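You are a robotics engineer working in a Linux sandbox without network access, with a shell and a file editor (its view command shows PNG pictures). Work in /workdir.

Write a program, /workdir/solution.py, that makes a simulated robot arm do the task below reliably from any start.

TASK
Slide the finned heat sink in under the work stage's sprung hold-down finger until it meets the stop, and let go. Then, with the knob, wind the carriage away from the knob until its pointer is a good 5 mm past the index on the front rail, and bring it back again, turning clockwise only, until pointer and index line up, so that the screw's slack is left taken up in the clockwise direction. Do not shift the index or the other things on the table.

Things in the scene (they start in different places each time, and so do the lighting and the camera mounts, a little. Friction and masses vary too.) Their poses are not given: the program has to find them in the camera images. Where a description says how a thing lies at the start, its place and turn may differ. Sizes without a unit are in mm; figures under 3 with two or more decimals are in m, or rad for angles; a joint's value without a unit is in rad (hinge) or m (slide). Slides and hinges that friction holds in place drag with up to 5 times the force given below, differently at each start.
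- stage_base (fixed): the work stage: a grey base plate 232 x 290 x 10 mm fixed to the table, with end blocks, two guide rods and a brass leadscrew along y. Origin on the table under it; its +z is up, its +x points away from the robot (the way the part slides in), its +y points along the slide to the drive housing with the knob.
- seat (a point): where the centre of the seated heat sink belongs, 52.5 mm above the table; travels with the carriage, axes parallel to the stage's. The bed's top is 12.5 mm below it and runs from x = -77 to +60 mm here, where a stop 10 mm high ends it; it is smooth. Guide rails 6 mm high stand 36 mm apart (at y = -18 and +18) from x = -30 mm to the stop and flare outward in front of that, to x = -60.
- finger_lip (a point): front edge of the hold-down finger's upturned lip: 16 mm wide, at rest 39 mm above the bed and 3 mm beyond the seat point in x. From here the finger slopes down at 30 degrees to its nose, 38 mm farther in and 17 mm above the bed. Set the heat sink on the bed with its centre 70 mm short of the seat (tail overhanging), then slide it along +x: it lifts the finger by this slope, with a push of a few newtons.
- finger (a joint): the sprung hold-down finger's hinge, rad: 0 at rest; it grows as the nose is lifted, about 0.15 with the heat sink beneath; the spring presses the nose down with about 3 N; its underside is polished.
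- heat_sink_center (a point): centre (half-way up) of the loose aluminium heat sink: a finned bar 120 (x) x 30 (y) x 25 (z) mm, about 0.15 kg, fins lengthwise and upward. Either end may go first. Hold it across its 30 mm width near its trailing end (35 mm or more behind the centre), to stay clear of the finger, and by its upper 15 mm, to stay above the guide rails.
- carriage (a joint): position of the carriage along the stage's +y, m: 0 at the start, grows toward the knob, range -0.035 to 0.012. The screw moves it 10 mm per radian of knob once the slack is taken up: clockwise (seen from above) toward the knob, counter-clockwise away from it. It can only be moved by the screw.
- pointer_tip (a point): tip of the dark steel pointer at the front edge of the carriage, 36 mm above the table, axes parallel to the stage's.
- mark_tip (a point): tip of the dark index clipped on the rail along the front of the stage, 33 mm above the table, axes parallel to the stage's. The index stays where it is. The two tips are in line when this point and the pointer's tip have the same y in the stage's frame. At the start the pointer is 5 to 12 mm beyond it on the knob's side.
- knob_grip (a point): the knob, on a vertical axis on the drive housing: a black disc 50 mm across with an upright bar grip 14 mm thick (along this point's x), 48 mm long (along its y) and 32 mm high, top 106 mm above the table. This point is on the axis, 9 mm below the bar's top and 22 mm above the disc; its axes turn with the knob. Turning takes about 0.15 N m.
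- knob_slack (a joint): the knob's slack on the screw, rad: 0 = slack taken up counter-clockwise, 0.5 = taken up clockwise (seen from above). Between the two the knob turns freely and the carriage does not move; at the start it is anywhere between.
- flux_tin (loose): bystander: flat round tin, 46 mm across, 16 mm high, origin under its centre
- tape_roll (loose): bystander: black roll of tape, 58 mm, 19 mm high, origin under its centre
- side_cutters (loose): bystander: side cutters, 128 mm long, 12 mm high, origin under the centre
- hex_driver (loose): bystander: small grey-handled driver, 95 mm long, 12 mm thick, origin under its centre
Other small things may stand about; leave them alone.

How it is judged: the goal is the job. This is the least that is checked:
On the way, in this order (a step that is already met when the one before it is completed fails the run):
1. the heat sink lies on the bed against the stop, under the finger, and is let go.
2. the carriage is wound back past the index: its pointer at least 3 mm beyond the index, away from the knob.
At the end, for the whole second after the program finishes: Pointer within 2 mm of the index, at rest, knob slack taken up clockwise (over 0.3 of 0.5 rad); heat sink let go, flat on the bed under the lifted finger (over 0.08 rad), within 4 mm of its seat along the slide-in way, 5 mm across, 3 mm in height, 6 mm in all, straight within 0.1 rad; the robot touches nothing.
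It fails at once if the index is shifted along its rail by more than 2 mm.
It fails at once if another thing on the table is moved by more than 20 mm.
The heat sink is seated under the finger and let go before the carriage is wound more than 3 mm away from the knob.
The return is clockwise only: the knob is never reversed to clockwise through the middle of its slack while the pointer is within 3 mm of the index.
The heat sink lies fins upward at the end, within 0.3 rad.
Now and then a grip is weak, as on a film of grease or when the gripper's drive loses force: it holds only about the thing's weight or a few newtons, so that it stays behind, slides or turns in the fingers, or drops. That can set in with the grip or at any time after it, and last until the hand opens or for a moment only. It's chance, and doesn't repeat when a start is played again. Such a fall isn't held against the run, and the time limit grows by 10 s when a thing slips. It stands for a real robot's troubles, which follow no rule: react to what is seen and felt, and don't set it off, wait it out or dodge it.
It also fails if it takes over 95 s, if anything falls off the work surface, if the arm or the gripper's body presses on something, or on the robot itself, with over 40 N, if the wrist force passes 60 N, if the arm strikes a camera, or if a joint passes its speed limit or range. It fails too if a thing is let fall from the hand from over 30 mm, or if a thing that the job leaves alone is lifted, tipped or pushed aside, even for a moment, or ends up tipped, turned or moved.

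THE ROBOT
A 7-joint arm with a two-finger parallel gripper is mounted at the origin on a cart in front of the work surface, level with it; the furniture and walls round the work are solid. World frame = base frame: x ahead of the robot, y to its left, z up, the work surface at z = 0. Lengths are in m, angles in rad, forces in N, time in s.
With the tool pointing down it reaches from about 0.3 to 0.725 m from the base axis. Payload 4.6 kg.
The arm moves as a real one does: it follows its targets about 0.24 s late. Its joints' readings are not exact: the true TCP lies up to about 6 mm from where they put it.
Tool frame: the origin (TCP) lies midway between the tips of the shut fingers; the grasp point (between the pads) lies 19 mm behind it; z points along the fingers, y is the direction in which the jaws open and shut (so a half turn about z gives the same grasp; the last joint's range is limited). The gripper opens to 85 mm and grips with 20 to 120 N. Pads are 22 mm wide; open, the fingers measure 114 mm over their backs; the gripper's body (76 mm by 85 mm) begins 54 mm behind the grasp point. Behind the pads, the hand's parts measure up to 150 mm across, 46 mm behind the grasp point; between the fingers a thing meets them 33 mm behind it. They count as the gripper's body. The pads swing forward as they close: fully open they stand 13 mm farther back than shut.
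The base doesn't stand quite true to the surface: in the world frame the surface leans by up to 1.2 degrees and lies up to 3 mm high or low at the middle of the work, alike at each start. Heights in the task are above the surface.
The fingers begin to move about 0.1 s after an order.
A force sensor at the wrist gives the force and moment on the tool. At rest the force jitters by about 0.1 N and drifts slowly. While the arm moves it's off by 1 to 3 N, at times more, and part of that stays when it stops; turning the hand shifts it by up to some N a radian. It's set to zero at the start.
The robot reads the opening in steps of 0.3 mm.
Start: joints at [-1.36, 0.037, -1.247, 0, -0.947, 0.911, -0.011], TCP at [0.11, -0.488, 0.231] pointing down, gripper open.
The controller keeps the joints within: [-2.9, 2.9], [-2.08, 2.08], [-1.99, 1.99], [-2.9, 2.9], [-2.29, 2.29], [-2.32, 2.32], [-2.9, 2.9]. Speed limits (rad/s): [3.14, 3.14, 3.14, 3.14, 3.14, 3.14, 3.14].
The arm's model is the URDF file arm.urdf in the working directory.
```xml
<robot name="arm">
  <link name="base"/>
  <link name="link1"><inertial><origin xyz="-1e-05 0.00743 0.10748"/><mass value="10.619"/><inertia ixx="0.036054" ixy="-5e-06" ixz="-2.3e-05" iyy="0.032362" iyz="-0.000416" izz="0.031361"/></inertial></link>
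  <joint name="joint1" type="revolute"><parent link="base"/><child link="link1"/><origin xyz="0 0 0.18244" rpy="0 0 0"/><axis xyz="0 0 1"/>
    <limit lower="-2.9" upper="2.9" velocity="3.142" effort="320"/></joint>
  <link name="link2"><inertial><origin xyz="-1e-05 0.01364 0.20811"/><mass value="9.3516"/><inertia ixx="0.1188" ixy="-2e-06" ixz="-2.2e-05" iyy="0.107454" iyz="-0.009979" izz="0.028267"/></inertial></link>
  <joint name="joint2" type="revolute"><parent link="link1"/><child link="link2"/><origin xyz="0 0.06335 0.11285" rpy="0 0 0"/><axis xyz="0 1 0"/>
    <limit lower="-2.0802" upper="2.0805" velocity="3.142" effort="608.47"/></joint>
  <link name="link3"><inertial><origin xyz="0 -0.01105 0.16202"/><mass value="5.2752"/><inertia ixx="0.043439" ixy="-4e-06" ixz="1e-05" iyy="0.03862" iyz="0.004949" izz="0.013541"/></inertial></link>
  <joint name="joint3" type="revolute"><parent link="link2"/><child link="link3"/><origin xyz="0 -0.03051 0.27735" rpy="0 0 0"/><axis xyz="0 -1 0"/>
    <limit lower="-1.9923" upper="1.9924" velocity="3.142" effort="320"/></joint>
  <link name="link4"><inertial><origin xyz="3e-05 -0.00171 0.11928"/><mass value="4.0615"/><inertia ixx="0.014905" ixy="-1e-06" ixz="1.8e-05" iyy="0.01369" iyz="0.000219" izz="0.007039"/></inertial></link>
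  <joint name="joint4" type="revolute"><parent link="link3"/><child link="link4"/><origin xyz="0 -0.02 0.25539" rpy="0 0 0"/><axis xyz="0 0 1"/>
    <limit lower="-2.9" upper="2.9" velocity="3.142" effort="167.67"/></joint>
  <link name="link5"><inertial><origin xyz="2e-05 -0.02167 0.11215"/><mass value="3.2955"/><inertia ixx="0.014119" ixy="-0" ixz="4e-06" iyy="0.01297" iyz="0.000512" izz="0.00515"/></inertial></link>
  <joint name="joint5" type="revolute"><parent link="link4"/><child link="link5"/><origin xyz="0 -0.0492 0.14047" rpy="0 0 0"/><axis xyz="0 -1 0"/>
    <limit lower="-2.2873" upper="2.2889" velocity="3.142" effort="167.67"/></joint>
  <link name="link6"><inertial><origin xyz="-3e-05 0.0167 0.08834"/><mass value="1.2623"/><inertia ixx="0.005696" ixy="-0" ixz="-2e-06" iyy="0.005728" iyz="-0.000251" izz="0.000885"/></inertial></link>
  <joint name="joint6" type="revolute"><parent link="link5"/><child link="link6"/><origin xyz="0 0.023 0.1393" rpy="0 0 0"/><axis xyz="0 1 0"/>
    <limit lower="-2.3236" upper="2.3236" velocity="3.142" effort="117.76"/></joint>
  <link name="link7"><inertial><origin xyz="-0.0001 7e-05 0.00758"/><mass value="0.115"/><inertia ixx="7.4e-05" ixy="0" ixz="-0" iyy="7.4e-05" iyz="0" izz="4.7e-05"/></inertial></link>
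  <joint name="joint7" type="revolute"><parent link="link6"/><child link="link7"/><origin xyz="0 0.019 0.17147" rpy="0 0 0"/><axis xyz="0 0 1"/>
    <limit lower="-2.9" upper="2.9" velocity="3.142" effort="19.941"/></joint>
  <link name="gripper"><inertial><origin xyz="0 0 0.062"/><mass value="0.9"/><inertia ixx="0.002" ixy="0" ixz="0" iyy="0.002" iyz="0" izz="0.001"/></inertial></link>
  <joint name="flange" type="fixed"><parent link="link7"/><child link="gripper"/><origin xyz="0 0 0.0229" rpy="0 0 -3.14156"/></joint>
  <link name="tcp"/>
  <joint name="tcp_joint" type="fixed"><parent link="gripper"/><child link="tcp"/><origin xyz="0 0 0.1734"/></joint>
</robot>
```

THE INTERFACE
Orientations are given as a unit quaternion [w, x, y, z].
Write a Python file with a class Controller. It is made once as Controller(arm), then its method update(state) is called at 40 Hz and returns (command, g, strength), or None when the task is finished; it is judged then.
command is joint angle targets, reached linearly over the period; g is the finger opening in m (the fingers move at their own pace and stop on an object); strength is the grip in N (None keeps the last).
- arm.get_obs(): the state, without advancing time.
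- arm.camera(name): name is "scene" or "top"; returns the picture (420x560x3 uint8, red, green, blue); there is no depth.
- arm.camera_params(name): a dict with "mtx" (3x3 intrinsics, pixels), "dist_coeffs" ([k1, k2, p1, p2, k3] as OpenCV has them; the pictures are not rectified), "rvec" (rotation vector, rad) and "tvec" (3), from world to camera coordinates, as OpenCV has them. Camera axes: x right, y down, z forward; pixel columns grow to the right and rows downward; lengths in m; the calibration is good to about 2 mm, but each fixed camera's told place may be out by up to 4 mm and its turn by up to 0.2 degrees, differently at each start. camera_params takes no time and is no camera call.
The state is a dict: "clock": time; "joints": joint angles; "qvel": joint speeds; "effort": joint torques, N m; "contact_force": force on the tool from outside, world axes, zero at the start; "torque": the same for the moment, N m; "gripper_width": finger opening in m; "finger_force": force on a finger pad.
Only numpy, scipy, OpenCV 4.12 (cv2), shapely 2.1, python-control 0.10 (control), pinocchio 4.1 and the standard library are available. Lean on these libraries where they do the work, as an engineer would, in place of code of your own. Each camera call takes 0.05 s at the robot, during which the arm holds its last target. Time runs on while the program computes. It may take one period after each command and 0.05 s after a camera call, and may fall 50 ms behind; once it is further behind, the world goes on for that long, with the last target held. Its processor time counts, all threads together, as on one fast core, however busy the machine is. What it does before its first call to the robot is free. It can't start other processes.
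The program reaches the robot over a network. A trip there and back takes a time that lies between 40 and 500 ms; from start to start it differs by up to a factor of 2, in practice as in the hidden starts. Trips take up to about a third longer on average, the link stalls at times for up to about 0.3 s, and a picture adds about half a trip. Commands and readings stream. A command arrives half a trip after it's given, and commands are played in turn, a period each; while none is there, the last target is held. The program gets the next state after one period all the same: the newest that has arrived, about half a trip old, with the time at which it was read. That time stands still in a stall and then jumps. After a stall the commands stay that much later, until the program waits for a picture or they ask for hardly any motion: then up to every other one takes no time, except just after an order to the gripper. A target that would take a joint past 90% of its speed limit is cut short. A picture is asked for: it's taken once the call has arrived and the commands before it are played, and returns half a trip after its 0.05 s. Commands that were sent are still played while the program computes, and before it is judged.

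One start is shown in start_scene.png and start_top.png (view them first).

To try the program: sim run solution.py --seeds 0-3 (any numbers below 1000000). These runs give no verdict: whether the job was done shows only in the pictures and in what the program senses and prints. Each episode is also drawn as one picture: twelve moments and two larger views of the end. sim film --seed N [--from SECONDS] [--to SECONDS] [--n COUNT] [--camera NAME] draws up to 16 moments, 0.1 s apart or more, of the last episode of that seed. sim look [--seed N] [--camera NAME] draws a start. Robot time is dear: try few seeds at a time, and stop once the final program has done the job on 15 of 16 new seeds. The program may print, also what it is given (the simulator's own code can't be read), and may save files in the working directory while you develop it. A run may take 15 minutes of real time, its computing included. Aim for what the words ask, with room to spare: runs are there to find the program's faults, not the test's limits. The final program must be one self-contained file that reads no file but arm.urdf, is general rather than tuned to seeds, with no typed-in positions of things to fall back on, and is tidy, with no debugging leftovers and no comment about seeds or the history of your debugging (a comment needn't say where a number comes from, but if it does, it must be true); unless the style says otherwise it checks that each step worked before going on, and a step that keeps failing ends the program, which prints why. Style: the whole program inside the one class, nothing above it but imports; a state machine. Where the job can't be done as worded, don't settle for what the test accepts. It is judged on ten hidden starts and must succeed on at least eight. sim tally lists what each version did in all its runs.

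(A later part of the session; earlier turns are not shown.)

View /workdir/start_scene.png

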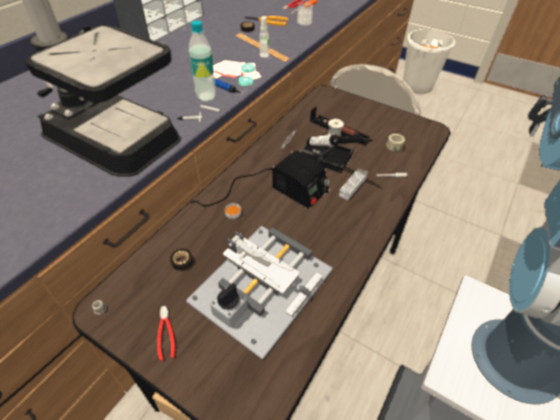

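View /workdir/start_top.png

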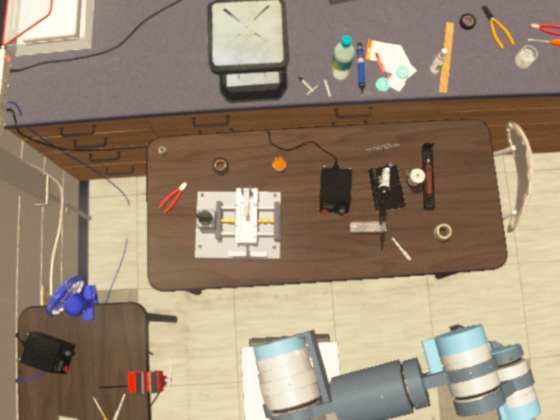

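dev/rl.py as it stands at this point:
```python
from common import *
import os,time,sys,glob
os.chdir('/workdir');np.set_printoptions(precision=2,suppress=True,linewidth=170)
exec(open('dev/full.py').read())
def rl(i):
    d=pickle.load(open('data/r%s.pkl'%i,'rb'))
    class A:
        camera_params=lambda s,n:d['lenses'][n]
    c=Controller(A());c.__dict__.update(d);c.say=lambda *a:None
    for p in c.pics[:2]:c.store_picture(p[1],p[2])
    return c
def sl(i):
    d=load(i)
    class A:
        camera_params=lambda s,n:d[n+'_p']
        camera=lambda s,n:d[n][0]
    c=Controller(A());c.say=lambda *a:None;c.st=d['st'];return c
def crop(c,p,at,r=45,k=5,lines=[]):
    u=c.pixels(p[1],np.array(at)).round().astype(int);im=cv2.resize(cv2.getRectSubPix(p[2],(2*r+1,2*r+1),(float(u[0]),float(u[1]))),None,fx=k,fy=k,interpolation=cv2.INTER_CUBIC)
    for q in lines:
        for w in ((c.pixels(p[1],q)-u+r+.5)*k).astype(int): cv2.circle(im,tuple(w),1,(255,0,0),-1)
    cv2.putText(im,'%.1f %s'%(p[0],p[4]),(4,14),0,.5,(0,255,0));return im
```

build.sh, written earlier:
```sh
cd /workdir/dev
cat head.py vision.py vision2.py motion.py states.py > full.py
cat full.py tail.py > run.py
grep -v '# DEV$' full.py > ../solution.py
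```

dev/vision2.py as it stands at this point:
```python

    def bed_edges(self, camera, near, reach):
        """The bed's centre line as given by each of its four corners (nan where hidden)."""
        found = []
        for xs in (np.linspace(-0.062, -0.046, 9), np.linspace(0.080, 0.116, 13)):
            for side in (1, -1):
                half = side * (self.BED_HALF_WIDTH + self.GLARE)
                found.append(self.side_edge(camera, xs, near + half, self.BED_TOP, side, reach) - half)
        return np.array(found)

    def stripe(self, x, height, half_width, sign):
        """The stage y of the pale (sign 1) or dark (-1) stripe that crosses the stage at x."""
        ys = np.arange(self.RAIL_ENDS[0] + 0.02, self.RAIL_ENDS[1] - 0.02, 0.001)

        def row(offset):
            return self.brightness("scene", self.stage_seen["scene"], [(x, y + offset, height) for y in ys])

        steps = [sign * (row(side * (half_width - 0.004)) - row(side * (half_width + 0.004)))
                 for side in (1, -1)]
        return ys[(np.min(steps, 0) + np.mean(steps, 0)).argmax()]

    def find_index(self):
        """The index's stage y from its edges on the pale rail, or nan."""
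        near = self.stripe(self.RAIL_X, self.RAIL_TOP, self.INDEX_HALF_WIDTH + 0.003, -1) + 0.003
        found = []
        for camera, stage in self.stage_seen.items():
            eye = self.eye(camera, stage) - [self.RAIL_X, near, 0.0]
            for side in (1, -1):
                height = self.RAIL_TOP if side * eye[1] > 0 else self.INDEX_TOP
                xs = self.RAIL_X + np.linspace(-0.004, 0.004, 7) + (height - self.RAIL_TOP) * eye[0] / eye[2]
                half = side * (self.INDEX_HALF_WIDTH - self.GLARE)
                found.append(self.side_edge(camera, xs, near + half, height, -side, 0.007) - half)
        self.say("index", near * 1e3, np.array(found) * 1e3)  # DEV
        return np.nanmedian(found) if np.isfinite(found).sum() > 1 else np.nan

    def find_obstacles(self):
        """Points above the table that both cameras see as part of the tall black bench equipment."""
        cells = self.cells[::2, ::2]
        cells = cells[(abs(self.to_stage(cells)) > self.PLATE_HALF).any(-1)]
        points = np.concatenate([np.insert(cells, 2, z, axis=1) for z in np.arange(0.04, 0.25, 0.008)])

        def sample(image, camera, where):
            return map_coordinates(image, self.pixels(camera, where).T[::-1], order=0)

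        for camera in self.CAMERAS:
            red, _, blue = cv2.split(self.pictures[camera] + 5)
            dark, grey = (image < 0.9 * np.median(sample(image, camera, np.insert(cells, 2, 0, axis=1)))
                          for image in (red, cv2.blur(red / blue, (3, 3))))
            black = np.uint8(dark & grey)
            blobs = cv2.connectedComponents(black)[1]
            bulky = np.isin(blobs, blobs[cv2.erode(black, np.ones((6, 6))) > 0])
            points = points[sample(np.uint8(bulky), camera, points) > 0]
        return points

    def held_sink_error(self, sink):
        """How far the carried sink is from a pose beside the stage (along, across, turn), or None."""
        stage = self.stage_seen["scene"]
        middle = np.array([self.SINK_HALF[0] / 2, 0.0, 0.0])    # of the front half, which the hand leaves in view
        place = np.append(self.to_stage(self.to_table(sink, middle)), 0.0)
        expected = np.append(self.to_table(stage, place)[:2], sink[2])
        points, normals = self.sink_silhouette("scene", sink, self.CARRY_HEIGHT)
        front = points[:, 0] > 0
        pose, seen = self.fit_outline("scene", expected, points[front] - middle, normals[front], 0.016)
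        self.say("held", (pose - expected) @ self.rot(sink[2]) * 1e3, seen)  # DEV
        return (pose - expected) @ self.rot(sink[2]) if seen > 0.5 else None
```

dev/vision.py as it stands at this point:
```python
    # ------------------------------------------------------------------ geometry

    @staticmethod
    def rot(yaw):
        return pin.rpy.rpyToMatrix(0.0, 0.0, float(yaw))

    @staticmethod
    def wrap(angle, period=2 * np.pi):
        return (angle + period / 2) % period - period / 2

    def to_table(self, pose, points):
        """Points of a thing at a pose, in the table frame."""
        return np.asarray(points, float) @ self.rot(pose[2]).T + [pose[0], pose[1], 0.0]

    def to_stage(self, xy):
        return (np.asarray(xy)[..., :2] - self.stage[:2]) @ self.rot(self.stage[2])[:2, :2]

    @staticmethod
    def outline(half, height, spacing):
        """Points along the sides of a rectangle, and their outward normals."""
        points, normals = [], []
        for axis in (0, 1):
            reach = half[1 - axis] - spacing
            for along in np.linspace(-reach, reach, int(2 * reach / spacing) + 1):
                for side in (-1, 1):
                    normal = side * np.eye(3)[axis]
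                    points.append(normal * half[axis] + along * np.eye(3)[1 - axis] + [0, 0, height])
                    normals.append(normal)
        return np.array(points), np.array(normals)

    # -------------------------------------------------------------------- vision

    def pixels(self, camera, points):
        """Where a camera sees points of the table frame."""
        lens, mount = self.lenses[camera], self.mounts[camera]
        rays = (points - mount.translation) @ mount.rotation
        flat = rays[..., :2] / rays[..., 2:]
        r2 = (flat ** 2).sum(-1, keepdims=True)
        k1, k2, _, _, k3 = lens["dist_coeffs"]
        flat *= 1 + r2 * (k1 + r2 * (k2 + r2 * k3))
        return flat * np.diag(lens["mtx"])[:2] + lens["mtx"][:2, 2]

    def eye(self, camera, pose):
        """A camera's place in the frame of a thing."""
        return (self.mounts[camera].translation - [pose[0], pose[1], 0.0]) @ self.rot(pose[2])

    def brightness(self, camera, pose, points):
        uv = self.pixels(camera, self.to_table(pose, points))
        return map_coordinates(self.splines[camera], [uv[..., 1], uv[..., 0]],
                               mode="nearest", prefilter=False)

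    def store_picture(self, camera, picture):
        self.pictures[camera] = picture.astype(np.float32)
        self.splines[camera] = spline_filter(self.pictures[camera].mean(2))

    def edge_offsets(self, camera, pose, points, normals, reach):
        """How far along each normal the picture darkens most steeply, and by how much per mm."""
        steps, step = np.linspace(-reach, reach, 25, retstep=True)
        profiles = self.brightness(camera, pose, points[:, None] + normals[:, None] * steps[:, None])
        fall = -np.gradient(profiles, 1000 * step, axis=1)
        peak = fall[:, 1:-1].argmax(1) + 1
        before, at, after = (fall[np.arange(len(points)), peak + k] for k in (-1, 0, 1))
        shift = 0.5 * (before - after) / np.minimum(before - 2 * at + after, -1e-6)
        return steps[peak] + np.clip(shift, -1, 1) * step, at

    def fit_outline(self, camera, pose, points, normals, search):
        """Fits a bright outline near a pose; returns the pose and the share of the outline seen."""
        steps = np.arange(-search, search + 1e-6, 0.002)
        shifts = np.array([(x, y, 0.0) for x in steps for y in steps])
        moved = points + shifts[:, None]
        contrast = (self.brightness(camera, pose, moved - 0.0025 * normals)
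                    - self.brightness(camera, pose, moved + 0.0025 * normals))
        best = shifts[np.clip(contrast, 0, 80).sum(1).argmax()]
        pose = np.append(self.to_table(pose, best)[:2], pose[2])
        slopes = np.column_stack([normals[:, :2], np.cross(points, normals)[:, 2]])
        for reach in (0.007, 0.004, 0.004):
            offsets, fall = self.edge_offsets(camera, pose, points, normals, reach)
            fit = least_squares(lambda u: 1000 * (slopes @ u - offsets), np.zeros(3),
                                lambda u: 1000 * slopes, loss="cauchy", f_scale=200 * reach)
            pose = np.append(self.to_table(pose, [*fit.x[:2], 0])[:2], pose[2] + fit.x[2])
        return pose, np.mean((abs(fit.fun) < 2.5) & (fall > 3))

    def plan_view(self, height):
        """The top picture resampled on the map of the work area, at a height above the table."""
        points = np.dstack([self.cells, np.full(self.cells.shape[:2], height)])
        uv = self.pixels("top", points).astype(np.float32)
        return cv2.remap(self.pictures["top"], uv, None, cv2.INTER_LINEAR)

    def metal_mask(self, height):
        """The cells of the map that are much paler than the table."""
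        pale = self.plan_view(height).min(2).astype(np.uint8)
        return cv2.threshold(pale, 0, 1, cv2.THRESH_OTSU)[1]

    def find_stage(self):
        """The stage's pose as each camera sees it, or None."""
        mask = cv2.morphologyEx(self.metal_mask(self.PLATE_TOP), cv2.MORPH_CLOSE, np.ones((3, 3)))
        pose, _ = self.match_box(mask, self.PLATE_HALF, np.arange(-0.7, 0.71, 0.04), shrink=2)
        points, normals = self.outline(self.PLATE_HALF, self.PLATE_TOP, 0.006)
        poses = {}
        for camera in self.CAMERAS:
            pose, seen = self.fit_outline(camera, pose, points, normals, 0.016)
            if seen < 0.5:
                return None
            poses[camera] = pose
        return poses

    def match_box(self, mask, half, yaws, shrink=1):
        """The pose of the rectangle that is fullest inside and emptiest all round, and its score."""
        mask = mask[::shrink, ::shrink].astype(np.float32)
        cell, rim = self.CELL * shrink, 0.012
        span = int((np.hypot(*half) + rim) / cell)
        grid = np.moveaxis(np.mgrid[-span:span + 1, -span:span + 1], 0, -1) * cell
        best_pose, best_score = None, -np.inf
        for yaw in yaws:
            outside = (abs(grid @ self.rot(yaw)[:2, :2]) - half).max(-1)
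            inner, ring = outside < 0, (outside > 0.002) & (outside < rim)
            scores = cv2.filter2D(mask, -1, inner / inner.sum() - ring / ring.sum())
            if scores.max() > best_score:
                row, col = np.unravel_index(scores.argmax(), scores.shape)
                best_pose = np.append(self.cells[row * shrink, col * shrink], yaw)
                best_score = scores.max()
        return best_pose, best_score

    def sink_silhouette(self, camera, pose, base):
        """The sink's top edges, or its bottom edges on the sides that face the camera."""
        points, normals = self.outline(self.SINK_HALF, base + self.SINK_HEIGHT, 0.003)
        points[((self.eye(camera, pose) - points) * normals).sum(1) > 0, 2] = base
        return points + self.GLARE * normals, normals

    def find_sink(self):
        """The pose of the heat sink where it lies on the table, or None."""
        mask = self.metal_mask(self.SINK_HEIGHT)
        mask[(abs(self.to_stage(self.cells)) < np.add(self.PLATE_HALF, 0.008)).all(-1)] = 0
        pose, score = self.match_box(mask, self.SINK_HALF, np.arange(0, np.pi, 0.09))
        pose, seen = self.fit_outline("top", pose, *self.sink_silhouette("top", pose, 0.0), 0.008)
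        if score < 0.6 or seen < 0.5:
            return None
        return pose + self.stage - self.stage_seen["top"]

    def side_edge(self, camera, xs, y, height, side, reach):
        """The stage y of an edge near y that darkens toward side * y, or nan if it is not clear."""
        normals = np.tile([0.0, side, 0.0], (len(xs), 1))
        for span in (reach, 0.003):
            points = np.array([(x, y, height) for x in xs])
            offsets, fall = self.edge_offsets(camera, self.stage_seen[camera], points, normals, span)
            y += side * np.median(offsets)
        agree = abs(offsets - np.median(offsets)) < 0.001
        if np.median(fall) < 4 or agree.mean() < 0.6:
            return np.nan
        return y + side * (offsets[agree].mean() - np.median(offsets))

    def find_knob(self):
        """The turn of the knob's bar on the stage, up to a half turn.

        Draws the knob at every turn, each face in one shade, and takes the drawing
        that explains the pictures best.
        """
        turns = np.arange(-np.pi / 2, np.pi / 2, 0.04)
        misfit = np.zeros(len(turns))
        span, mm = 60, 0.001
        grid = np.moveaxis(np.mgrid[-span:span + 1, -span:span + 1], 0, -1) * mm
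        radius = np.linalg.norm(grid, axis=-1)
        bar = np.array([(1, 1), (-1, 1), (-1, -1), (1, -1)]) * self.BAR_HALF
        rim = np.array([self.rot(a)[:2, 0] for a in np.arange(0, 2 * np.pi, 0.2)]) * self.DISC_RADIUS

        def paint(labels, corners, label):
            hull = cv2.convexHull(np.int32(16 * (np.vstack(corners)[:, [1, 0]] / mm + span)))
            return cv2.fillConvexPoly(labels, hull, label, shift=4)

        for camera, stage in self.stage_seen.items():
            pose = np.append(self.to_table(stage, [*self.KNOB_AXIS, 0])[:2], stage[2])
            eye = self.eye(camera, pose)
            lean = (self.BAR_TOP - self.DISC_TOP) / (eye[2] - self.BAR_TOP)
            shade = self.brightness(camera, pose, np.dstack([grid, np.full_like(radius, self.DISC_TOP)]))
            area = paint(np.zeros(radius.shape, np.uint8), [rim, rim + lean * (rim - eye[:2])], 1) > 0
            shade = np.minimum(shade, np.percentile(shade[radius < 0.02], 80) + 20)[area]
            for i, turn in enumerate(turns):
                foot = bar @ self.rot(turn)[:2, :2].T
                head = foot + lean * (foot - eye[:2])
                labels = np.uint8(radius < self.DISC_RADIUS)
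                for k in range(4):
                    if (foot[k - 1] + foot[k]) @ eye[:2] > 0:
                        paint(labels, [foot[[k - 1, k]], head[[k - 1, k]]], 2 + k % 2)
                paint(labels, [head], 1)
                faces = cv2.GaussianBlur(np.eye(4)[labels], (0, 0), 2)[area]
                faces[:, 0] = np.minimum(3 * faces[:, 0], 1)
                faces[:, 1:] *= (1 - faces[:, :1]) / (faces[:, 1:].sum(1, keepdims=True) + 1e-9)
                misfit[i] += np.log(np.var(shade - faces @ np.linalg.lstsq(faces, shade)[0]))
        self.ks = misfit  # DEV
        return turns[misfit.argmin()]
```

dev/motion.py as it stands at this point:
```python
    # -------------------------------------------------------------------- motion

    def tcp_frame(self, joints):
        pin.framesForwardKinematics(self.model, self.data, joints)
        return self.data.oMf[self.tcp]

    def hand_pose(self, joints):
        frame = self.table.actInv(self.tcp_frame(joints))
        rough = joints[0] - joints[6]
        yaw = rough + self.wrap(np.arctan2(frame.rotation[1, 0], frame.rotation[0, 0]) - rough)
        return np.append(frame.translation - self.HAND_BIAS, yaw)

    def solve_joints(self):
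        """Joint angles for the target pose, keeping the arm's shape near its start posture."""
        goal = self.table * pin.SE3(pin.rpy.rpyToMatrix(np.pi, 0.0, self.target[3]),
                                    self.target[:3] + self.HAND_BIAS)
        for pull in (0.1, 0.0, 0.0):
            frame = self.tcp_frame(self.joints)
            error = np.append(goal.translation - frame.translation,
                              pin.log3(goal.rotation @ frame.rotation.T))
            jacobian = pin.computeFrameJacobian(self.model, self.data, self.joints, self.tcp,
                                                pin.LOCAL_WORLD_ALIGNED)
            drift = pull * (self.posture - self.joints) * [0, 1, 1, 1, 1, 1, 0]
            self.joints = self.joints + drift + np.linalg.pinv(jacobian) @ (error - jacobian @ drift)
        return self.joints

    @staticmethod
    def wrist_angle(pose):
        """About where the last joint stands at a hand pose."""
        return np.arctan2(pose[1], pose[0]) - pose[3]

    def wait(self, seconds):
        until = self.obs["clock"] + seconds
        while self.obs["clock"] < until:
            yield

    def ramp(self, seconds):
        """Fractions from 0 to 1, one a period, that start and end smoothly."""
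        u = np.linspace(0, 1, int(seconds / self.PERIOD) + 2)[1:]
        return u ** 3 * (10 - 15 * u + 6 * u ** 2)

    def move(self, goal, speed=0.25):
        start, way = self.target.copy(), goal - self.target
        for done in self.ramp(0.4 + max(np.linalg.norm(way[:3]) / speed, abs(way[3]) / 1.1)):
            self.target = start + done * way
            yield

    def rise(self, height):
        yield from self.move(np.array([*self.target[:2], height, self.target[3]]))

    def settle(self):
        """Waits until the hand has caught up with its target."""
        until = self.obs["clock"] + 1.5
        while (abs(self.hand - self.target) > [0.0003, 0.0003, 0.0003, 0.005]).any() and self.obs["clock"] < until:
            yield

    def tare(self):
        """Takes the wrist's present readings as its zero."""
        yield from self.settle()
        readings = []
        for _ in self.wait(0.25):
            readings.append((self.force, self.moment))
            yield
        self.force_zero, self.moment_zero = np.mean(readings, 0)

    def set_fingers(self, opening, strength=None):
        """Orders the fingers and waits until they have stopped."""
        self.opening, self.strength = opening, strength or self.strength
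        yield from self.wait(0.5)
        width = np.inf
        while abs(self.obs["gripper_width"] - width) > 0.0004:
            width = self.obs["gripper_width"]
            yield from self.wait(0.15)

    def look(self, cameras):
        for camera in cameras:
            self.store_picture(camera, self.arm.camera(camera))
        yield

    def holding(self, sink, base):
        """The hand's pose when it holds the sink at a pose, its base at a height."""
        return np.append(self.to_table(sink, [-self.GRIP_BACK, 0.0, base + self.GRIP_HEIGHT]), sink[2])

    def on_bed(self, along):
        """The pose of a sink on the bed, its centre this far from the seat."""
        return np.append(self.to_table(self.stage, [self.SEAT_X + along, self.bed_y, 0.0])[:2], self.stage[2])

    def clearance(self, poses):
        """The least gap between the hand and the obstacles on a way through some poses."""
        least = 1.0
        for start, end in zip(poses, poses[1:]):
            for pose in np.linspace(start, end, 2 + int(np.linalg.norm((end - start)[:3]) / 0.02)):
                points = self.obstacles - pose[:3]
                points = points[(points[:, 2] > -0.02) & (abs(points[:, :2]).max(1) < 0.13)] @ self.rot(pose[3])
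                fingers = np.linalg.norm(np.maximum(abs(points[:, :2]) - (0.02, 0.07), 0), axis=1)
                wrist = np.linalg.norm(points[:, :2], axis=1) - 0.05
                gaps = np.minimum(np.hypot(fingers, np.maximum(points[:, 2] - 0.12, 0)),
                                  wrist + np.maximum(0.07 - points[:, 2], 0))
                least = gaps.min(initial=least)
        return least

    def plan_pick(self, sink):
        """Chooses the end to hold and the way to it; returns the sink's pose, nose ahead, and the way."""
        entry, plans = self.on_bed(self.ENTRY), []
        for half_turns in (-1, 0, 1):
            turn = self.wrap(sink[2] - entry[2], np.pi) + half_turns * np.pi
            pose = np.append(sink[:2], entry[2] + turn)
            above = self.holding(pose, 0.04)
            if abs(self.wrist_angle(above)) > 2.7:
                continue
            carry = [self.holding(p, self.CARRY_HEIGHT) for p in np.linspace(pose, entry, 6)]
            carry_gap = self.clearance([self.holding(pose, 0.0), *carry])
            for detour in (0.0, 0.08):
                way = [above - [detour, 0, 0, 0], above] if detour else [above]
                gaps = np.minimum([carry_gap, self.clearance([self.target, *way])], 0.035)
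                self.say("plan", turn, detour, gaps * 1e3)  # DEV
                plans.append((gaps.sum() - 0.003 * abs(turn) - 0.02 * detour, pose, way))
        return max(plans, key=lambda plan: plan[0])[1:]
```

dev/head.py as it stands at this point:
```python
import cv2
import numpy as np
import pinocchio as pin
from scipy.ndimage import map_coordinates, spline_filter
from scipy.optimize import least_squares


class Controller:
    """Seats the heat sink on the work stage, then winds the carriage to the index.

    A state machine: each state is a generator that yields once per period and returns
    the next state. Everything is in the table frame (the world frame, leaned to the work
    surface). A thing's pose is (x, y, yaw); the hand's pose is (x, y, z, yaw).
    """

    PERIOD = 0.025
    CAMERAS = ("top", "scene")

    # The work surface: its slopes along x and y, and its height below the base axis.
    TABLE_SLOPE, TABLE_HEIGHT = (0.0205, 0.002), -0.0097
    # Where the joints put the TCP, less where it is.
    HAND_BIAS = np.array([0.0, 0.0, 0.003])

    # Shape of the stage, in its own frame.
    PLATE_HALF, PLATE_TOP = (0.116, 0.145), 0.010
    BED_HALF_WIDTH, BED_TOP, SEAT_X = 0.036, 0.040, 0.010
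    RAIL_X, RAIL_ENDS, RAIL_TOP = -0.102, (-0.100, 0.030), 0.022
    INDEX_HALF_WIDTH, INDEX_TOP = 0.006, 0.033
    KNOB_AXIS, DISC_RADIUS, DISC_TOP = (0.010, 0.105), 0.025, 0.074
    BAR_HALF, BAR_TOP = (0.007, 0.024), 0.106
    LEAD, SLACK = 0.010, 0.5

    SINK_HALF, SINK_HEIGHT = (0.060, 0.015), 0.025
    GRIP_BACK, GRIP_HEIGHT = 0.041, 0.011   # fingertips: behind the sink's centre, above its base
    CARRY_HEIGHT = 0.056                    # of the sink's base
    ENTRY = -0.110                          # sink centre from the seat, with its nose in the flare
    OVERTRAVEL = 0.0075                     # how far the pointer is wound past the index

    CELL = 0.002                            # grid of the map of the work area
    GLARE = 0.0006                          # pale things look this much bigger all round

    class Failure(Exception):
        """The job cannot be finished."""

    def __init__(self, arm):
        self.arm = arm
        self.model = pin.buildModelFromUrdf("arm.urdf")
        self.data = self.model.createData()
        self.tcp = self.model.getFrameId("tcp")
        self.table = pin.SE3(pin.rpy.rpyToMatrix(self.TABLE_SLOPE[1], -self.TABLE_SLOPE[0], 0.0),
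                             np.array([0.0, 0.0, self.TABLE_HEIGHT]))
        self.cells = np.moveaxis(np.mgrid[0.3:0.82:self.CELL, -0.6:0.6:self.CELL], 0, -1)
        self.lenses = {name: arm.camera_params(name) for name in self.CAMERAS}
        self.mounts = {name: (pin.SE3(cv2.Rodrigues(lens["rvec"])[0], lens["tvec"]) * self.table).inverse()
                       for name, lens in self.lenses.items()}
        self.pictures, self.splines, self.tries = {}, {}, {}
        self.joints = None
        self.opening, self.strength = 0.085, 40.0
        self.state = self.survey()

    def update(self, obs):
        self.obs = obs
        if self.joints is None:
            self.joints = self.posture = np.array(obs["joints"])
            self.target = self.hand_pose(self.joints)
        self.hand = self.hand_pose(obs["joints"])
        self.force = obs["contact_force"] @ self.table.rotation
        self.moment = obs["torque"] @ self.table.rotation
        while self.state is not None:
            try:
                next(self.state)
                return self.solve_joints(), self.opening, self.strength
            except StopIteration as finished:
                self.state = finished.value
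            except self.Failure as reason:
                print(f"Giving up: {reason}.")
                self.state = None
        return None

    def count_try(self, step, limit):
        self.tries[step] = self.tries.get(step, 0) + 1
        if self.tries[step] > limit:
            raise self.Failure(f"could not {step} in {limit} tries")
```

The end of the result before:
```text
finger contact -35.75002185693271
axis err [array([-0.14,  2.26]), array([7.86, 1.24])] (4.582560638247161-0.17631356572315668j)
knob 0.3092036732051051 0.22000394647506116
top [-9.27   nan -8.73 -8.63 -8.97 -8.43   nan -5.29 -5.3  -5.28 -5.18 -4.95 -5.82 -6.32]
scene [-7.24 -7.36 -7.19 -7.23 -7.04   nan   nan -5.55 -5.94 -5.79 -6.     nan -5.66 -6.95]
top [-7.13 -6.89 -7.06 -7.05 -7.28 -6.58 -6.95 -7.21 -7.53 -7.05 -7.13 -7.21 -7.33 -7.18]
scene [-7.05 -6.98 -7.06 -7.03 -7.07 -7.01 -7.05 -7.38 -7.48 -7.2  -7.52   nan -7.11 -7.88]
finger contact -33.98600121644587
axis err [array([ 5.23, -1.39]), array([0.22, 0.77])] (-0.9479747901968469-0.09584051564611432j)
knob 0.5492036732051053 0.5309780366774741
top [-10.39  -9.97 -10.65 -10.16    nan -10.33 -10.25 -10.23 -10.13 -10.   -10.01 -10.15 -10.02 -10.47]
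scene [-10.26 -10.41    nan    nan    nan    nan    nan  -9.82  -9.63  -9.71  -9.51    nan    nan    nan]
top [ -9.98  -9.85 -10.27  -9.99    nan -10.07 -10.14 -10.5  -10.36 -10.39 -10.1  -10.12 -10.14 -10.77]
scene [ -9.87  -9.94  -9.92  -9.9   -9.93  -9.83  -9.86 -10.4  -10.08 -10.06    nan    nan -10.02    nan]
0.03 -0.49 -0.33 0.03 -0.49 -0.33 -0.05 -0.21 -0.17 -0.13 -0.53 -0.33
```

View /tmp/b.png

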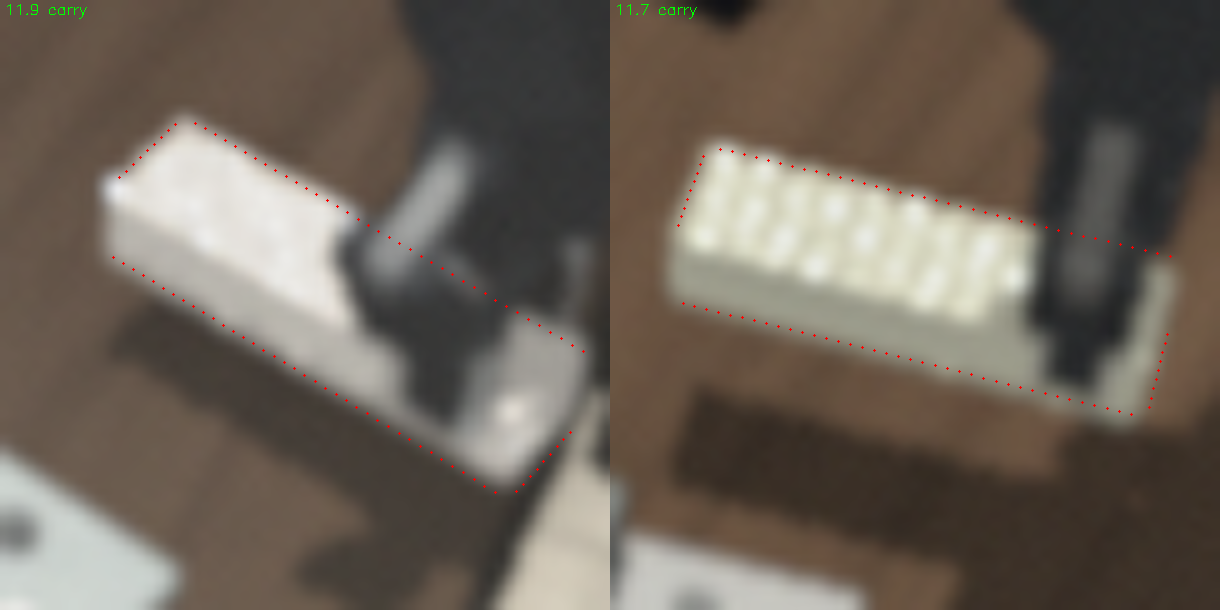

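```bash
cd /workdir/dev; python3 - <<'E'
def sub(f,a,b):
    s=open(f).read();assert a in s,a;open(f,'w').write(s.replace(a,b))
def cut(f,a,b,new):
    s=open(f).read();i=s.index(a);j=s.index(b,i) if b else len(s);open(f,'w').write(s[:i]+new+s[j:])
cut('vision2.py','    def bed_edges','    def stripe','''    def bed_edges(self, camera, near):
        """The bed's centre line as given by stretches of its two long sides (nan where hidden)."""
        half = self.BED_HALF_WIDTH + self.GLARE
        stretches = np.linspace(self.BED_ENDS[0] + 0.005, self.BED_ENDS[1] - 0.005, 91).reshape(7, -1)
        return np.array([[self.side_edge(camera, xs, near + side * half, self.BED_TOP, side, 0.005) - side * half
                          for xs in stretches] for side in (1, -1)])

    def find_pointer(self, expected):
        """How far the pointer is on the knob's side of the index, or nan.

        The pointer's own outline is confused with its shadow, so this follows the bed,
        on whose centre line it sits.
        """
        travel = {}
        for camera in self.CAMERAS:
            moved = self.bed_edges(camera, self.index_y + expected) - self.bed_start[camera]
            travel[camera] = [self.median(side) for side in moved]
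        self.say("travel", np.ravel(list(travel.values())) * 1e3 + (self.bed_y - self.index_y) * 1e3, "exp", expected * 1e3)  # DEV
        # Glare cancels between two sides; the side facing the scene camera is the crispest.
        return self.bed_y - self.index_y + self.median(
            [np.mean(travel["top"]), np.mean(travel["scene"]), travel["scene"][0]])

''')
sub('vision2.py',"return np.nanmedian(found) if","return self.median(found) if")
sub('vision2.py','''            dark, grey = (image < 0.9 * np.median(sample(image, camera, np.insert(cells, 2, 0, axis=1)))
                          for image in (red, cv2.blur(red / blue, (3, 3))))
            black = np.uint8(dark & grey)
''','''            light, brown = (image / np.median(sample(image, camera, np.insert(cells, 2, 0, axis=1)))
                            for image in (red, cv2.blur(red / blue, (3, 3))))
            floor = cv2.erode(np.uint8(light > 1.2), np.ones((15, 15)))
            table_edge = cv2.dilate(floor, np.ones((29, 29))) > 0
            black = np.uint8((light < 0.9) & (brown < 0.9) & ~table_edge)
''')
sub('vision.py','    def to_table(','''    @staticmethod
    def median(values):
        """The median of the values that are not nan; nan if there are none."""
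        return np.nanmedian(values) if np.isfinite(values).any() else np.nan

    def to_table(''')
sub('head.py',"BED_HALF_WIDTH, BED_TOP, SEAT_X = 0.036, 0.040, 0.010","BED_HALF_WIDTH, BED_ENDS, BED_TOP, SEAT_X = 0.036, (-0.067, 0.121), 0.040, 0.010")
cut('head.py','    OVERTRAVEL','\n    CELL','''    INSPECTION_X = 0.42                     # the carried sink is inspected this far ahead of the base
    TRAVEL_HEIGHT = 0.14                    # of the empty hand over the stage
    OVERTRAVEL = 0.007                      # how far the pointer is wound past the index
    LIGHT_GRIP, FIRM_GRIP, STOP_FORCE = 20.0, 80.0, 13.0
''')
sub('head.py',"            self.target = self.hand_pose(self.joints)","            self.home = self.hand_pose(self.joints)\n            self.target = self.home.copy()")
sub('head.py',"0.085, 40.0","0.085, self.LIGHT_GRIP")
cut('motion.py','    def ramp','    def settle','''    def progress(self, start, goal, speed):
        """The shares of the way between two poses, one a period, starting and ending smoothly."""
        turn = abs(self.wrist_angle(goal) - self.wrist_angle(start))
        seconds = 0.4 + max(np.linalg.norm((goal - start)[:3]) / speed, turn / 1.1)
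        u = np.linspace(0, 1, int(seconds / self.PERIOD) + 1)[1:]
        return u ** 3 * (10 - 15 * u + 6 * u ** 2)

    def move(self, goal, speed=0.27):
        start = self.target.copy()
        for share in self.progress(start, goal, speed):
            self.target = start + share * (goal - start)
            yield

    def move_to_height(self, height, speed=0.15):
        yield from self.move(np.array([*self.target[:2], height, self.target[3]]), speed)

    def withdraw(self, height):
        """Takes the arm and its shadow out of the cameras' way."""
        yield from self.move_to_height(height)
        yield from self.move(self.home)

''')
cut('motion.py','    def tare','    def holding','''    def tare(self):
        """Takes the wrist's present readings as its zero."""
        yield from self.settle()
        readings = []
        for _ in self.wait(0.25):
            readings.append((self.force, self.moment))
            yield
        self.force_zero, self.moment_zero = np.mean(readings, 0)

    def wait_for_fingers(self, done):
        """Waits until the fingers' opening passes a test; returns whether it did."""
        for _ in self.wait(2.0):
            if done(self.obs["gripper_width"]):
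                return True
            yield
        return False

    def open_fingers(self, opening):
        self.opening = opening
        if not (yield from self.wait_for_fingers(lambda width: width > opening - 0.002)):
            raise self.Failure("the fingers do not open")

    def close_fingers(self):
        """Closes the fingers lightly, then tightens them gradually."""
        self.opening, self.strength = 0.0, self.LIGHT_GRIP
        yield from self.wait_for_fingers(lambda width: width < 0.002 or self.obs["finger_force"] > 10)
        for self.strength in np.linspace(self.LIGHT_GRIP, self.FIRM_GRIP, 12):
            yield
        yield from self.wait_for_fingers(
            lambda width: width < 0.002 or self.obs["finger_force"] > 0.9 * self.FIRM_GRIP)
        yield from self.wait(0.1)

    def grips(self, thickness):
        return -0.0035 < self.obs["gripper_width"] - thickness < 0.001

    def look(self, cameras=CAMERAS):
        for camera in cameras:
            self.store_picture(camera, self.arm.camera(camera))
        yield

    # ----------------------------------------------------- handling the heat sink

''')
cut('motion.py','    def on_bed','    def clearance','''    def held_sink(self):
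        """The pose of the sink that goes with the hand's target."""
        pose = self.target[[0, 1, 3]]
        return np.append(self.to_table(pose, [self.GRIP_BACK, 0.0, 0.0])[:2], pose[2])

    def on_bed(self, along):
        """Where to send the sink so that it lies on the bed, its centre this far from the seat."""
        place = np.append([self.SEAT_X + along, self.bed_y] - self.sink_error, 0.0)
        return np.append(self.to_table(self.stage, place)[:2], self.stage[2])

    def beside_stage(self):
        """The pose at which the carried sink is inspected: over the table, off the stage's end."""
        place = self.to_table(self.stage, [0.0, -self.PLATE_HALF[1] - 0.055, 0.0])
        y = place[1] + (self.INSPECTION_X - place[0]) * np.tan(self.stage[2])
        return np.array([self.INSPECTION_X, y, self.stage[2]])

''')
cut('motion.py','    def plan_pick',None,'''    def choose_end(self, sink):
        """The sink's pose with the end for its tail that leaves the hand more room and less to turn."""
        beside, choices = self.beside_stage(), []
        for half_turns in (-1, 0, 1):
            turn = self.wrap(sink[2] - beside[2], np.pi) + half_turns * np.pi
            pose = np.append(sink[:2], beside[2] + turn)
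            grasp = self.holding(pose, 0.0)
            if abs(self.wrist_angle(grasp)) < 2.7:
                carry = [self.holding(p, self.CARRY_HEIGHT) for p in np.linspace(pose, beside, 6)]
                room = min(self.clearance([self.target, carry[0], grasp, *carry]), 0.035)
                self.say("plan", turn, room * 1e3)  # DEV
                choices.append((room - 0.002 * abs(turn), pose))
        return max(choices, key=lambda choice: choice[0])[1]

    def carry(self, goal, speed):
        """Carries the sink, turning it about its centre; stops and returns False at a slip or a knock."""
        start, pressure, moment = self.held_sink(), self.obs["finger_force"], self.moment
        for share in self.progress(self.target, self.holding(goal, self.CARRY_HEIGHT), speed):
            if abs(self.obs["finger_force"] - pressure) > 1.5 or np.linalg.norm(self.moment - moment) > 0.3:
                self.say("JOLT", share, self.obs["finger_force"] - pressure, self.moment - moment)  # DEV
                return False
            moment = 0.95 * moment + 0.05 * self.moment     # follows the drift as the hand turns
            self.target = self.holding(start + share * (goal - start), self.CARRY_HEIGHT)
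            yield
        return True

    def push(self, goal, tolerance):
        """Pushes along the bed, giving way to the bed and its rails.

        Returns whether the stop was felt within the tolerance of the hand's goal. The target
        never leads the hand by much, which bounds the force however late the readings are.
        """
        axes = self.rot(self.stage[2])
        for _ in self.wait(18.0):
            force = (self.force - self.force_zero) @ axes
            at, aim = (self.hand - goal)[:3] @ axes, (self.target - goal)[:3] @ axes
            blocked = -force[0] > self.STOP_FORCE * (1.0 if at[0] > -tolerance else 1.5)
            if blocked or at[0] > tolerance:
                break
            speed, lead = (0.022, 0.007) if aim[0] < -0.004 else (0.007, 0.004)
            excess = force - np.clip(force, [-6, -1.5, -np.inf], [6, 1.5, 5])
            speed /= 1 + np.sum((excess / [8, 3, 12]) ** 2)
            aim[0] = min(aim[0] + speed * self.PERIOD, max(aim[0], at[0] + lead))
            aim[1] += 0.0004 * excess[1] * self.PERIOD
            aim[2] = min(aim[2] + 0.0001 * excess[2] * self.PERIOD, 0.005)
            self.target[:3] = goal[:3] + axes @ aim
            yield
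        self.say("stop", at * 1e3, force)  # DEV
        self.target[:3] = goal[:3] + axes @ [at[0] - 0.0003, *aim[1:]]
        yield from self.wait(0.3)
        return blocked and abs(at[0]) < tolerance

    # ---------------------------------------------------------- handling the knob

    def give_way(self):
        """Lets the knob lead the hand sideways; returns the side force."""
        force = (self.force - self.force_zero)[:2]
        size = np.linalg.norm(force)
        if size > 3:
            self.target[:2] += 0.00015 * force * (1 - 3 / size) * self.PERIOD
        return size

    def hold_knob(self, steps):
        for _ in steps:
            self.give_way()
            yield

    def grip_knob(self):
        """Closes slowly on the bar, so that the hand can centre itself on it."""
        while True:
            self.count_try("keep hold of the knob", 6)
            yield from self.open_fingers(0.038)
            yield from self.tare()
            self.strength, self.opening = self.LIGHT_GRIP, 0.032
            while self.opening > 2 * self.BAR_HALF[0] - 0.002:
                self.opening -= 0.012 * self.PERIOD / (1 + (self.give_way() / 8) ** 2)
                yield
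            yield from self.hold_knob(self.close_fingers())
            if self.grips(2 * self.BAR_HALF[0]):
                return

    def turn_knob(self, angle):
        """Turns the knob, counter-clockwise positive, gripping anew if the bar prises the fingers apart."""
        goal = self.target[3] + angle
        if abs(self.wrist_angle(self.target) - angle) > 2.88:
            raise self.Failure("the carriage does not follow the knob within the wrist's range")
        for _ in self.wait(25.0):
            if not self.grips(2 * self.BAR_HALF[0]):
                self.say("KNOB SLIP", self.obs["gripper_width"])  # DEV
                yield from self.grip_knob()
            if self.target[3] == goal and abs(self.hand[3] - goal) < 0.02:
                return
            step = 0.65 * self.PERIOD / (1 + (self.give_way() / 15) ** 2)
            self.target[3] = np.clip(goal, self.target[3] - step, self.target[3] + step)
            yield
        raise self.Failure("the knob does not turn")

    def read_pointer(self, expected):
        for _ in range(3):
            yield from self.look()
            self.pointer = self.find_pointer(expected)
            self.say("pointer", self.pointer * 1e3)  # DEV
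            if np.isfinite(self.pointer):
                return
        raise self.Failure("the carriage cannot be seen")

''')
E
cat > states.py <<'E'
    # -------------------------------------------------------------------- states

    def survey(self):
        """Finds the stage, its carriage, index and knob, and the tall things on the table."""
        self.count_try("find the stage with its carriage and index", 3)
        yield from self.look()
        self.stage_seen = self.find_stage()
        if self.stage_seen is None:
            return self.survey()
        self.stage = 0.4 * self.stage_seen["top"] + 0.6 * self.stage_seen["scene"]
        near = self.stripe(self.BED_ENDS[0] + 0.01, self.BED_TOP, self.BED_HALF_WIDTH, 1)
        self.bed_start = {camera: self.bed_edges(camera, near) for camera in self.CAMERAS}
        self.bed_y = self.median(list(self.bed_start.values()))
        self.index_y = self.find_index()
        self.pointer = self.bed_y - self.index_y
        self.say("stage", self.stage * 1e3, "bed", self.bed_y * 1e3, "gap", self.pointer * 1e3)  # DEV
        if not 0.003 < self.pointer < 0.014:
            return self.survey()
        self.knob = np.append(self.to_table(self.stage, [*self.KNOB_AXIS, self.TRAVEL_HEIGHT]),
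                              self.stage[2] + self.find_knob() + np.pi / 2)
        # Of the two ways to hold the bar, take the one that leaves the wrist room to wind back.
        self.knob[3] += np.pi * np.round((self.wrist_angle(self.knob) - 1.25) / np.pi)
        self.obstacles = self.find_obstacles()
        return self.reach_sink()

    def reach_sink(self):
        self.count_try("find and pick up the heat sink", 4)
        sink = self.find_sink()
        if sink is None:
            yield from self.look(["top"])
            return self.reach_sink()
        sink = self.choose_end(sink)
        self.opening = 0.058
        yield from self.move(self.holding(sink, 0.04))
        yield from self.move(self.holding(sink, 0.0), 0.08)
        return self.lift_sink()

    def lift_sink(self):
        """Grips and lifts the sink; the moment of its weight shows that its nose came up too."""
        self.count_try("lift the heat sink", 6)
        yield from self.tare()
        unloaded = self.moment_zero
        yield from self.close_fingers()
        if not self.grips(2 * self.SINK_HALF[1]):
            return self.look_again()
        yield from self.move_to_height(self.CARRY_HEIGHT + self.GRIP_HEIGHT, 0.08)
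        yield from self.tare()
        nose_weight = (self.moment_zero - unloaded) @ self.rot(self.target[3])[:, 1]
        self.say("nose", nose_weight, self.obs["finger_force"])  # DEV
        if nose_weight < 0.025 or not self.grips(2 * self.SINK_HALF[1]):
            return self.put_down(self.lift_sink)
        return self.inspect_sink()

    def inspect_sink(self):
        """Brings the sink beside the stage and measures there how it sits in the hand."""
        if not (yield from self.carry(self.beside_stage(), 0.16)):
            return self.put_down(self.lift_sink)
        yield from self.tare()
        pressure = self.obs["finger_force"]
        yield from self.look(["scene"])
        error = self.held_sink_error(self.beside_stage())
        if error is None or (abs(error[:2]) > 0.012).any():
            return self.put_down(self.look_again)
        if abs(error[2]) > 0.08 or abs(self.obs["finger_force"] - pressure) > 1.5:
            return self.put_down(self.lift_sink)
        self.sink_error = error[:2]
        return self.bring_to_bed()

    def bring_to_bed(self):
        entry = self.on_bed(self.ENTRY)
        if not (yield from self.carry(entry, 0.14)):
            if abs(self.to_stage(self.hand)[1] - self.bed_y) > 0.015:
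                yield from self.move_to_height(self.target[2] + 0.02)
                yield from self.move(self.holding(self.beside_stage(), self.CARRY_HEIGHT + 0.02), 0.1)
                return self.put_down(self.lift_sink)
            # The nose has sunk onto the bed, where lowering the hand lays the sink flat again.
            self.strength = self.LIGHT_GRIP
            yield from self.move(self.holding(entry, self.CARRY_HEIGHT), 0.03)
        yield from self.move_to_height(self.BED_TOP + self.GRIP_HEIGHT + 0.001, 0.025)
        yield from self.wait(0.3)
        self.strength = self.FIRM_GRIP
        return self.slide_in()

    def put_down(self, next_state):
        """After a slip: lays the sink on the table, held lightly so that it can swing flat."""
        if self.obs["gripper_width"] < self.SINK_HALF[1]:
            return self.look_again()
        self.strength = self.LIGHT_GRIP
        yield from self.move_to_height(self.GRIP_HEIGHT + 0.006, 0.05)
        for _ in self.wait(2.5):
            if self.hand[2] < self.GRIP_HEIGHT + 0.001 or self.force[2] - self.force_zero[2] > 15:
                break
            step = np.clip(self.target[2] - self.hand[2] + 0.002, 0, 0.01 * self.PERIOD)
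            self.target[2] = max(self.target[2] - step, self.GRIP_HEIGHT)
            yield
        self.target[2] = max(self.target[2], self.hand[2] - 0.0005)
        yield from self.open_fingers(0.045)
        yield from self.move_to_height(self.GRIP_HEIGHT)
        return next_state()

    def look_again(self):
        yield from self.open_fingers(0.058)
        yield from self.withdraw(0.08)
        yield from self.look(["top"])
        return self.reach_sink()

    def slide_in(self):
        seated = yield from self.push(self.holding(self.on_bed(0.0), self.BED_TOP), 0.006)
        yield from self.open_fingers(0.046)
        return self.take_knob() if seated else self.push_tail()

    def push_tail(self):
        """When the sink has stayed behind in the fingers: pushes it home by its end."""
        self.count_try("push the heat sink against the stop", 3)
        ahead = np.append(self.rot(self.stage[2])[:, 0], 0.0)
        goal_x = self.SEAT_X - self.SINK_HALF[0] - self.PAD_HALF_WIDTH
        goal = self.target + (goal_x - self.to_stage(self.target)[0]) * ahead
        goal[2] = self.BED_TOP + self.GRIP_HEIGHT
        yield from self.move(goal - 0.05 * ahead, 0.1)
        yield from self.tare()
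        yield from self.close_fingers()
        behind_tail = not self.grips(2 * self.SINK_HALF[1])
        seated = yield from self.push(goal, 0.009)
        if behind_tail:
            yield from self.move(self.target - 0.006 * ahead)
        yield from self.open_fingers(0.046)
        return self.take_knob() if seated and behind_tail else self.push_tail()

    def take_knob(self):
        if self.target[2] < self.TRAVEL_HEIGHT:
            yield from self.move_to_height(self.TRAVEL_HEIGHT)
        yield from self.move(self.knob)
        yield from self.move_to_height(self.DISC_TOP + 0.008, 0.1)
        yield from self.grip_knob()
        return self.wind_back()

    def wind_back(self):
        """Winds counter-clockwise until the pointer is seen well past the index."""
        slack = 0.8 * self.SLACK    # a guess that errs on the far side
        for _ in range(3):
            yield from self.turn_knob(slack + (self.pointer + self.OVERTRAVEL) / self.LEAD)
            yield from self.read_pointer(-self.OVERTRAVEL - 0.4 * slack * self.LEAD)
            if self.pointer < 0.001 - self.OVERTRAVEL:
                return self.wind_forward()
            slack = 0.0
        raise self.Failure("the pointer does not get past the index")

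    def wind_forward(self):
        """Winds clockwise only: through the slack to just short of the index, then the rest."""
        short = -0.0025
        yield from self.turn_knob(-self.SLACK - (short - self.pointer) / self.LEAD)
        yield from self.read_pointer(short)
        for _ in range(3):
            if self.pointer > -0.0005:
                break
            yield from self.turn_knob(self.pointer / self.LEAD)
            yield from self.read_pointer(0.0)
        return self.check_result()

    def check_result(self):
        """Lets go, and reads pointer and knob once more without the arm's shadow."""
        yield from self.hold_knob(self.wait(0.4))
        self.knob = np.array([*self.hand[:2], self.TRAVEL_HEIGHT, self.hand[3]])
        yield from self.open_fingers(0.046)
        yield from self.withdraw(self.TRAVEL_HEIGHT)
        yield from self.read_pointer(0.0)
        turned_back = self.wrap(self.stage[2] + self.find_knob() + np.pi / 2 - self.knob[3], np.pi)
        self.say("RESULT", self.pointer * 1e3, turned_back)  # DEV
        if abs(self.pointer) < 0.0012 and turned_back < 0.2:
            print(f"Done: pointer {1000 * self.pointer:+.1f} mm from the index.")
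            return None
        self.count_try("correct the pointer", 1)
        return self.take_knob()
E
sed -i 's/^    LIGHT_GRIP, FIRM.*/&\n    PAD_HALF_WIDTH = 0.011/' head.py
sh build.sh; python3 -c "
from rl import *
for i in range(14):
    c=sl(i);c.update(c.st);c.say=lambda *a:print('%.2f:%.0f'%a[1:],end=' ') if a[0]=='plan' else print('gap %.1f'%a[-1],end=' ') if a[0]=='stage' else 0;c.update(c.st);print(i,(c.obstacles[:,0]<.45).sum())
"; cd ..; sim run dev/run.py --seeds 2-5
```

```text
gap 7.6 -3.01:-38 0.14:32 0 0
gap 9.5 -1.45:18 1.69:0 1 0
gap 11.1 -2.30:-21 0.84:5 2 0
gap 7.3 -2.06:35 1.08:35 3 0
gap 11.4 -1.88:19 1.26:35 4 0
gap 6.1 -0.20:35 5 0
gap 7.3 -0.89:35 2.25:19 6 0
gap 12.1 -1.30:28 1.84:0 7 0
gap 11.7 -1.51:35 1.64:1 8 0
gap 6.4 -1.74:32 1.40:35 9 0
gap 8.9 -1.96:11 1.18:35 10 0
gap 7.1 -1.02:35 2.12:20 11 0
gap 5.8 -1.96:-39 1.19:4 12 0
gap 6.1 0.07:35 13 0
seed 2: ran (45.08 s, 0.98 s of it while the program computed)
  peaks (forces smoothed over 0.04 s; joint_speed as a share of its limit): {'wrist_N': 31.33, 'joint_speed': 0.53}
  printed:
    ID 5984436
    0.0 >> survey
    0.3 index -41.0 [-40.78 -44.92 -40.01 -41.7 ]
    0.3 stage [ 516.74  144.03 -204.78] bed -30.086 gap 11.152
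    0.3 plan -2.297 -20.701
    0.3 plan 0.844 5.209
    0.3 >> reach_sink
    4.5 >> lift_sink
    8.0 nose 0.057 78.192
    8.0 >> inspect_sink
    10.4 held [ -3.2    1.18 -28.09] 1.0
    10.4 >> bring_to_bed
    13.3 >> slide_in
    20.4 stop [-0.15 -0.15  0.76] [-13.18   0.03   6.79]
    21.0 >> take_knob
    29.1 >> wind_back
    34.0 travel [-9.01 -7.02 -7.55 -7.13] exp -8.6
    34.0 pointer -7.553
    34.0 >> wind_forward
    36.5 travel [-4.01 -2.58 -2.74 -2.51] exp -2.5
    36.5 pointer -2.738
    38.0 travel [-1.3   0.22  0.07  0.54] exp 0.0
    38.0 pointer 0.072
    38.0 >> check_result
    43.6 travel [-0.36  0.1   0.34 -0.08] exp 0.0
    43.6 pointer 0.133
    43.6 RESULT 0.133 -0.015
    Done: pointer +0.1 mm from the index.
    43.6 >> end
seed 3: ran (47.8 s, 0.98 s of it while the program computed)
  peaks (forces smoothed over 0.04 s; joint_speed as a share of its limit): {'wrist_N': 32.85, 'joint_speed': 0.51}
  printed:
    ID 5949255
    0.0 >> survey
    0.4 index -37.0 [-36.7  -34.49 -37.04 -36.75]
    0.4 stage [567.59 200.31  42.94] bed -29.452 gap 7.27
    0.4 plan -2.06 35.0
    0.4 plan 1.081 35.0
    0.4 >> reach_sink
    4.2 >> lift_sink
    7.8 nose 0.07 78.937
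    7.8 >> inspect_sink
    10.7 held [ -0.25  -4.92 -17.67] 0.936
    10.7 >> bring_to_bed
    13.7 >> slide_in
    21.2 stop [ 0.75 -0.07  1.32] [-13.93   2.73   8.54]
    21.9 >> take_knob
    29.4 >> wind_back
    35.0 travel [-13.04 -10.45  -9.87 -10.75] exp -8.6
    35.0 pointer -10.311
    35.0 >> wind_forward
    38.8 travel [-4.86 -3.32 -2.52 -3.05] exp -2.5
    38.8 pointer -2.783
    40.3 travel [-2.44 -0.18  0.48 -0.26] exp 0.0
    40.3 pointer 0.108
    40.3 >> check_result
    46.3 travel [-0.45 -0.14 -0.51 -0.6 ] exp 0.0
    46.3 pointer -0.508
    46.3 RESULT -0.508 0.012
    Done: pointer -0.5 mm from the index.
    46.3 >> end
seed 4: ran (57.93 s, 1.14 s of it while the program computed)
  peaks (forces smoothed over 0.04 s; joint_speed as a share of its limit): {'wrist_N': 34.28, 'joint_speed': 0.53}
  printed:
    ID 6213093
    0.0 >> survey
    0.3 index -35.0 [-35.93 -35.57 -36.46 -36.46]
    0.3 stage [ 509.06  204.05 -210.28] bed -30.024 gap 6.169
    0.3 plan -0.196 35.0
    0.3 >> reach_sink
    4.0 >> lift_sink
    9.7 nose 0.007 0.0
    9.7 >> look_again
    13.1 plan -0.195 35.0
    13.1 >> reach_sink
    16.4 >> lift_sink
    19.9 nose 0.069 78.787
    19.9 >> inspect_sink
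    22.6 held [ 3.94 -3.81 29.16] 1.0
    22.6 >> bring_to_bed
    25.6 >> slide_in
    32.0 stop [ 0.55 -0.02  0.96] [-13.01  -0.02   9.26]
    32.6 >> take_knob
    40.7 >> wind_back
    46.2 travel [-8.07 -7.5  -8.13 -7.28] exp -8.6
    46.2 pointer -7.788
    46.2 >> wind_forward
    49.3 travel [-2.88 -2.6  -2.84 -2.  ] exp -2.5
    49.3 pointer -2.741
    50.7 travel [-0.33  0.02 -0.09  0.72] exp 0.0
    50.7 pointer -0.087
    50.7 >> check_result
    56.5 travel [0.24 0.13 0.32 0.23] exp 0.0
    56.5 pointer 0.273
    56.5 RESULT 0.273 0.106
    Done: pointer +0.3 mm from the index.
    56.5 >> end
seed 5: ran (45.65 s, 1.02 s of it while the program computed)
  peaks (forces smoothed over 0.04 s; joint_speed as a share of its limit): {'wrist_N': 32.95, 'joint_speed': 0.54}
  printed:
    ID 5905137
    0.0 >> survey
    0.3 index -40.0 [-41.17 -41.78 -41.04 -41.05]
    0.3 stage [ 527.5   261.41 -107.4 ] bed -29.705 gap 11.407
    0.3 plan -1.879 19.168
    0.3 plan 1.262 35.0
    0.3 >> reach_sink
    4.2 >> lift_sink
    7.7 nose 0.056 78.831
    7.7 >> inspect_sink
    10.7 held [ -0.6   -4.26 -13.77] 1.0
    10.7 >> bring_to_bed
    13.7 >> slide_in
    20.7 stop [ 0.18 -0.38  1.3 ] [-13.27   1.47   6.58]
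    21.3 >> take_knob
    29.1 >> wind_back
    34.5 travel [-5.93 -5.83 -6.43 -5.96] exp -8.6
    34.5 pointer -6.192
    34.5 >> wind_forward
    36.9 travel [-2.45 -2.38 -2.85 -2.27] exp -2.5
    36.9 pointer -2.563
    38.2 travel [ 0.01  0.45 -0.33  0.22] exp 0.0
    38.2 pointer -0.057
    38.2 >> check_result
    44.2 travel [ 0.4   0.16  0.13 -0.04] exp 0.0
    44.2 pointer 0.135
    44.2 RESULT 0.135 0.045
    Done: pointer +0.1 mm from the index.
    44.2 >> end
seed 2 drawn, picture: /workdir/pics/film_24_2.png
seed 3 drawn, picture: /workdir/pics/film_24_3.png
seed 4 drawn, picture: /workdir/pics/film_24_4.png
seed 5 drawn, picture: /workdir/pics/film_24_5.png
4 run
```

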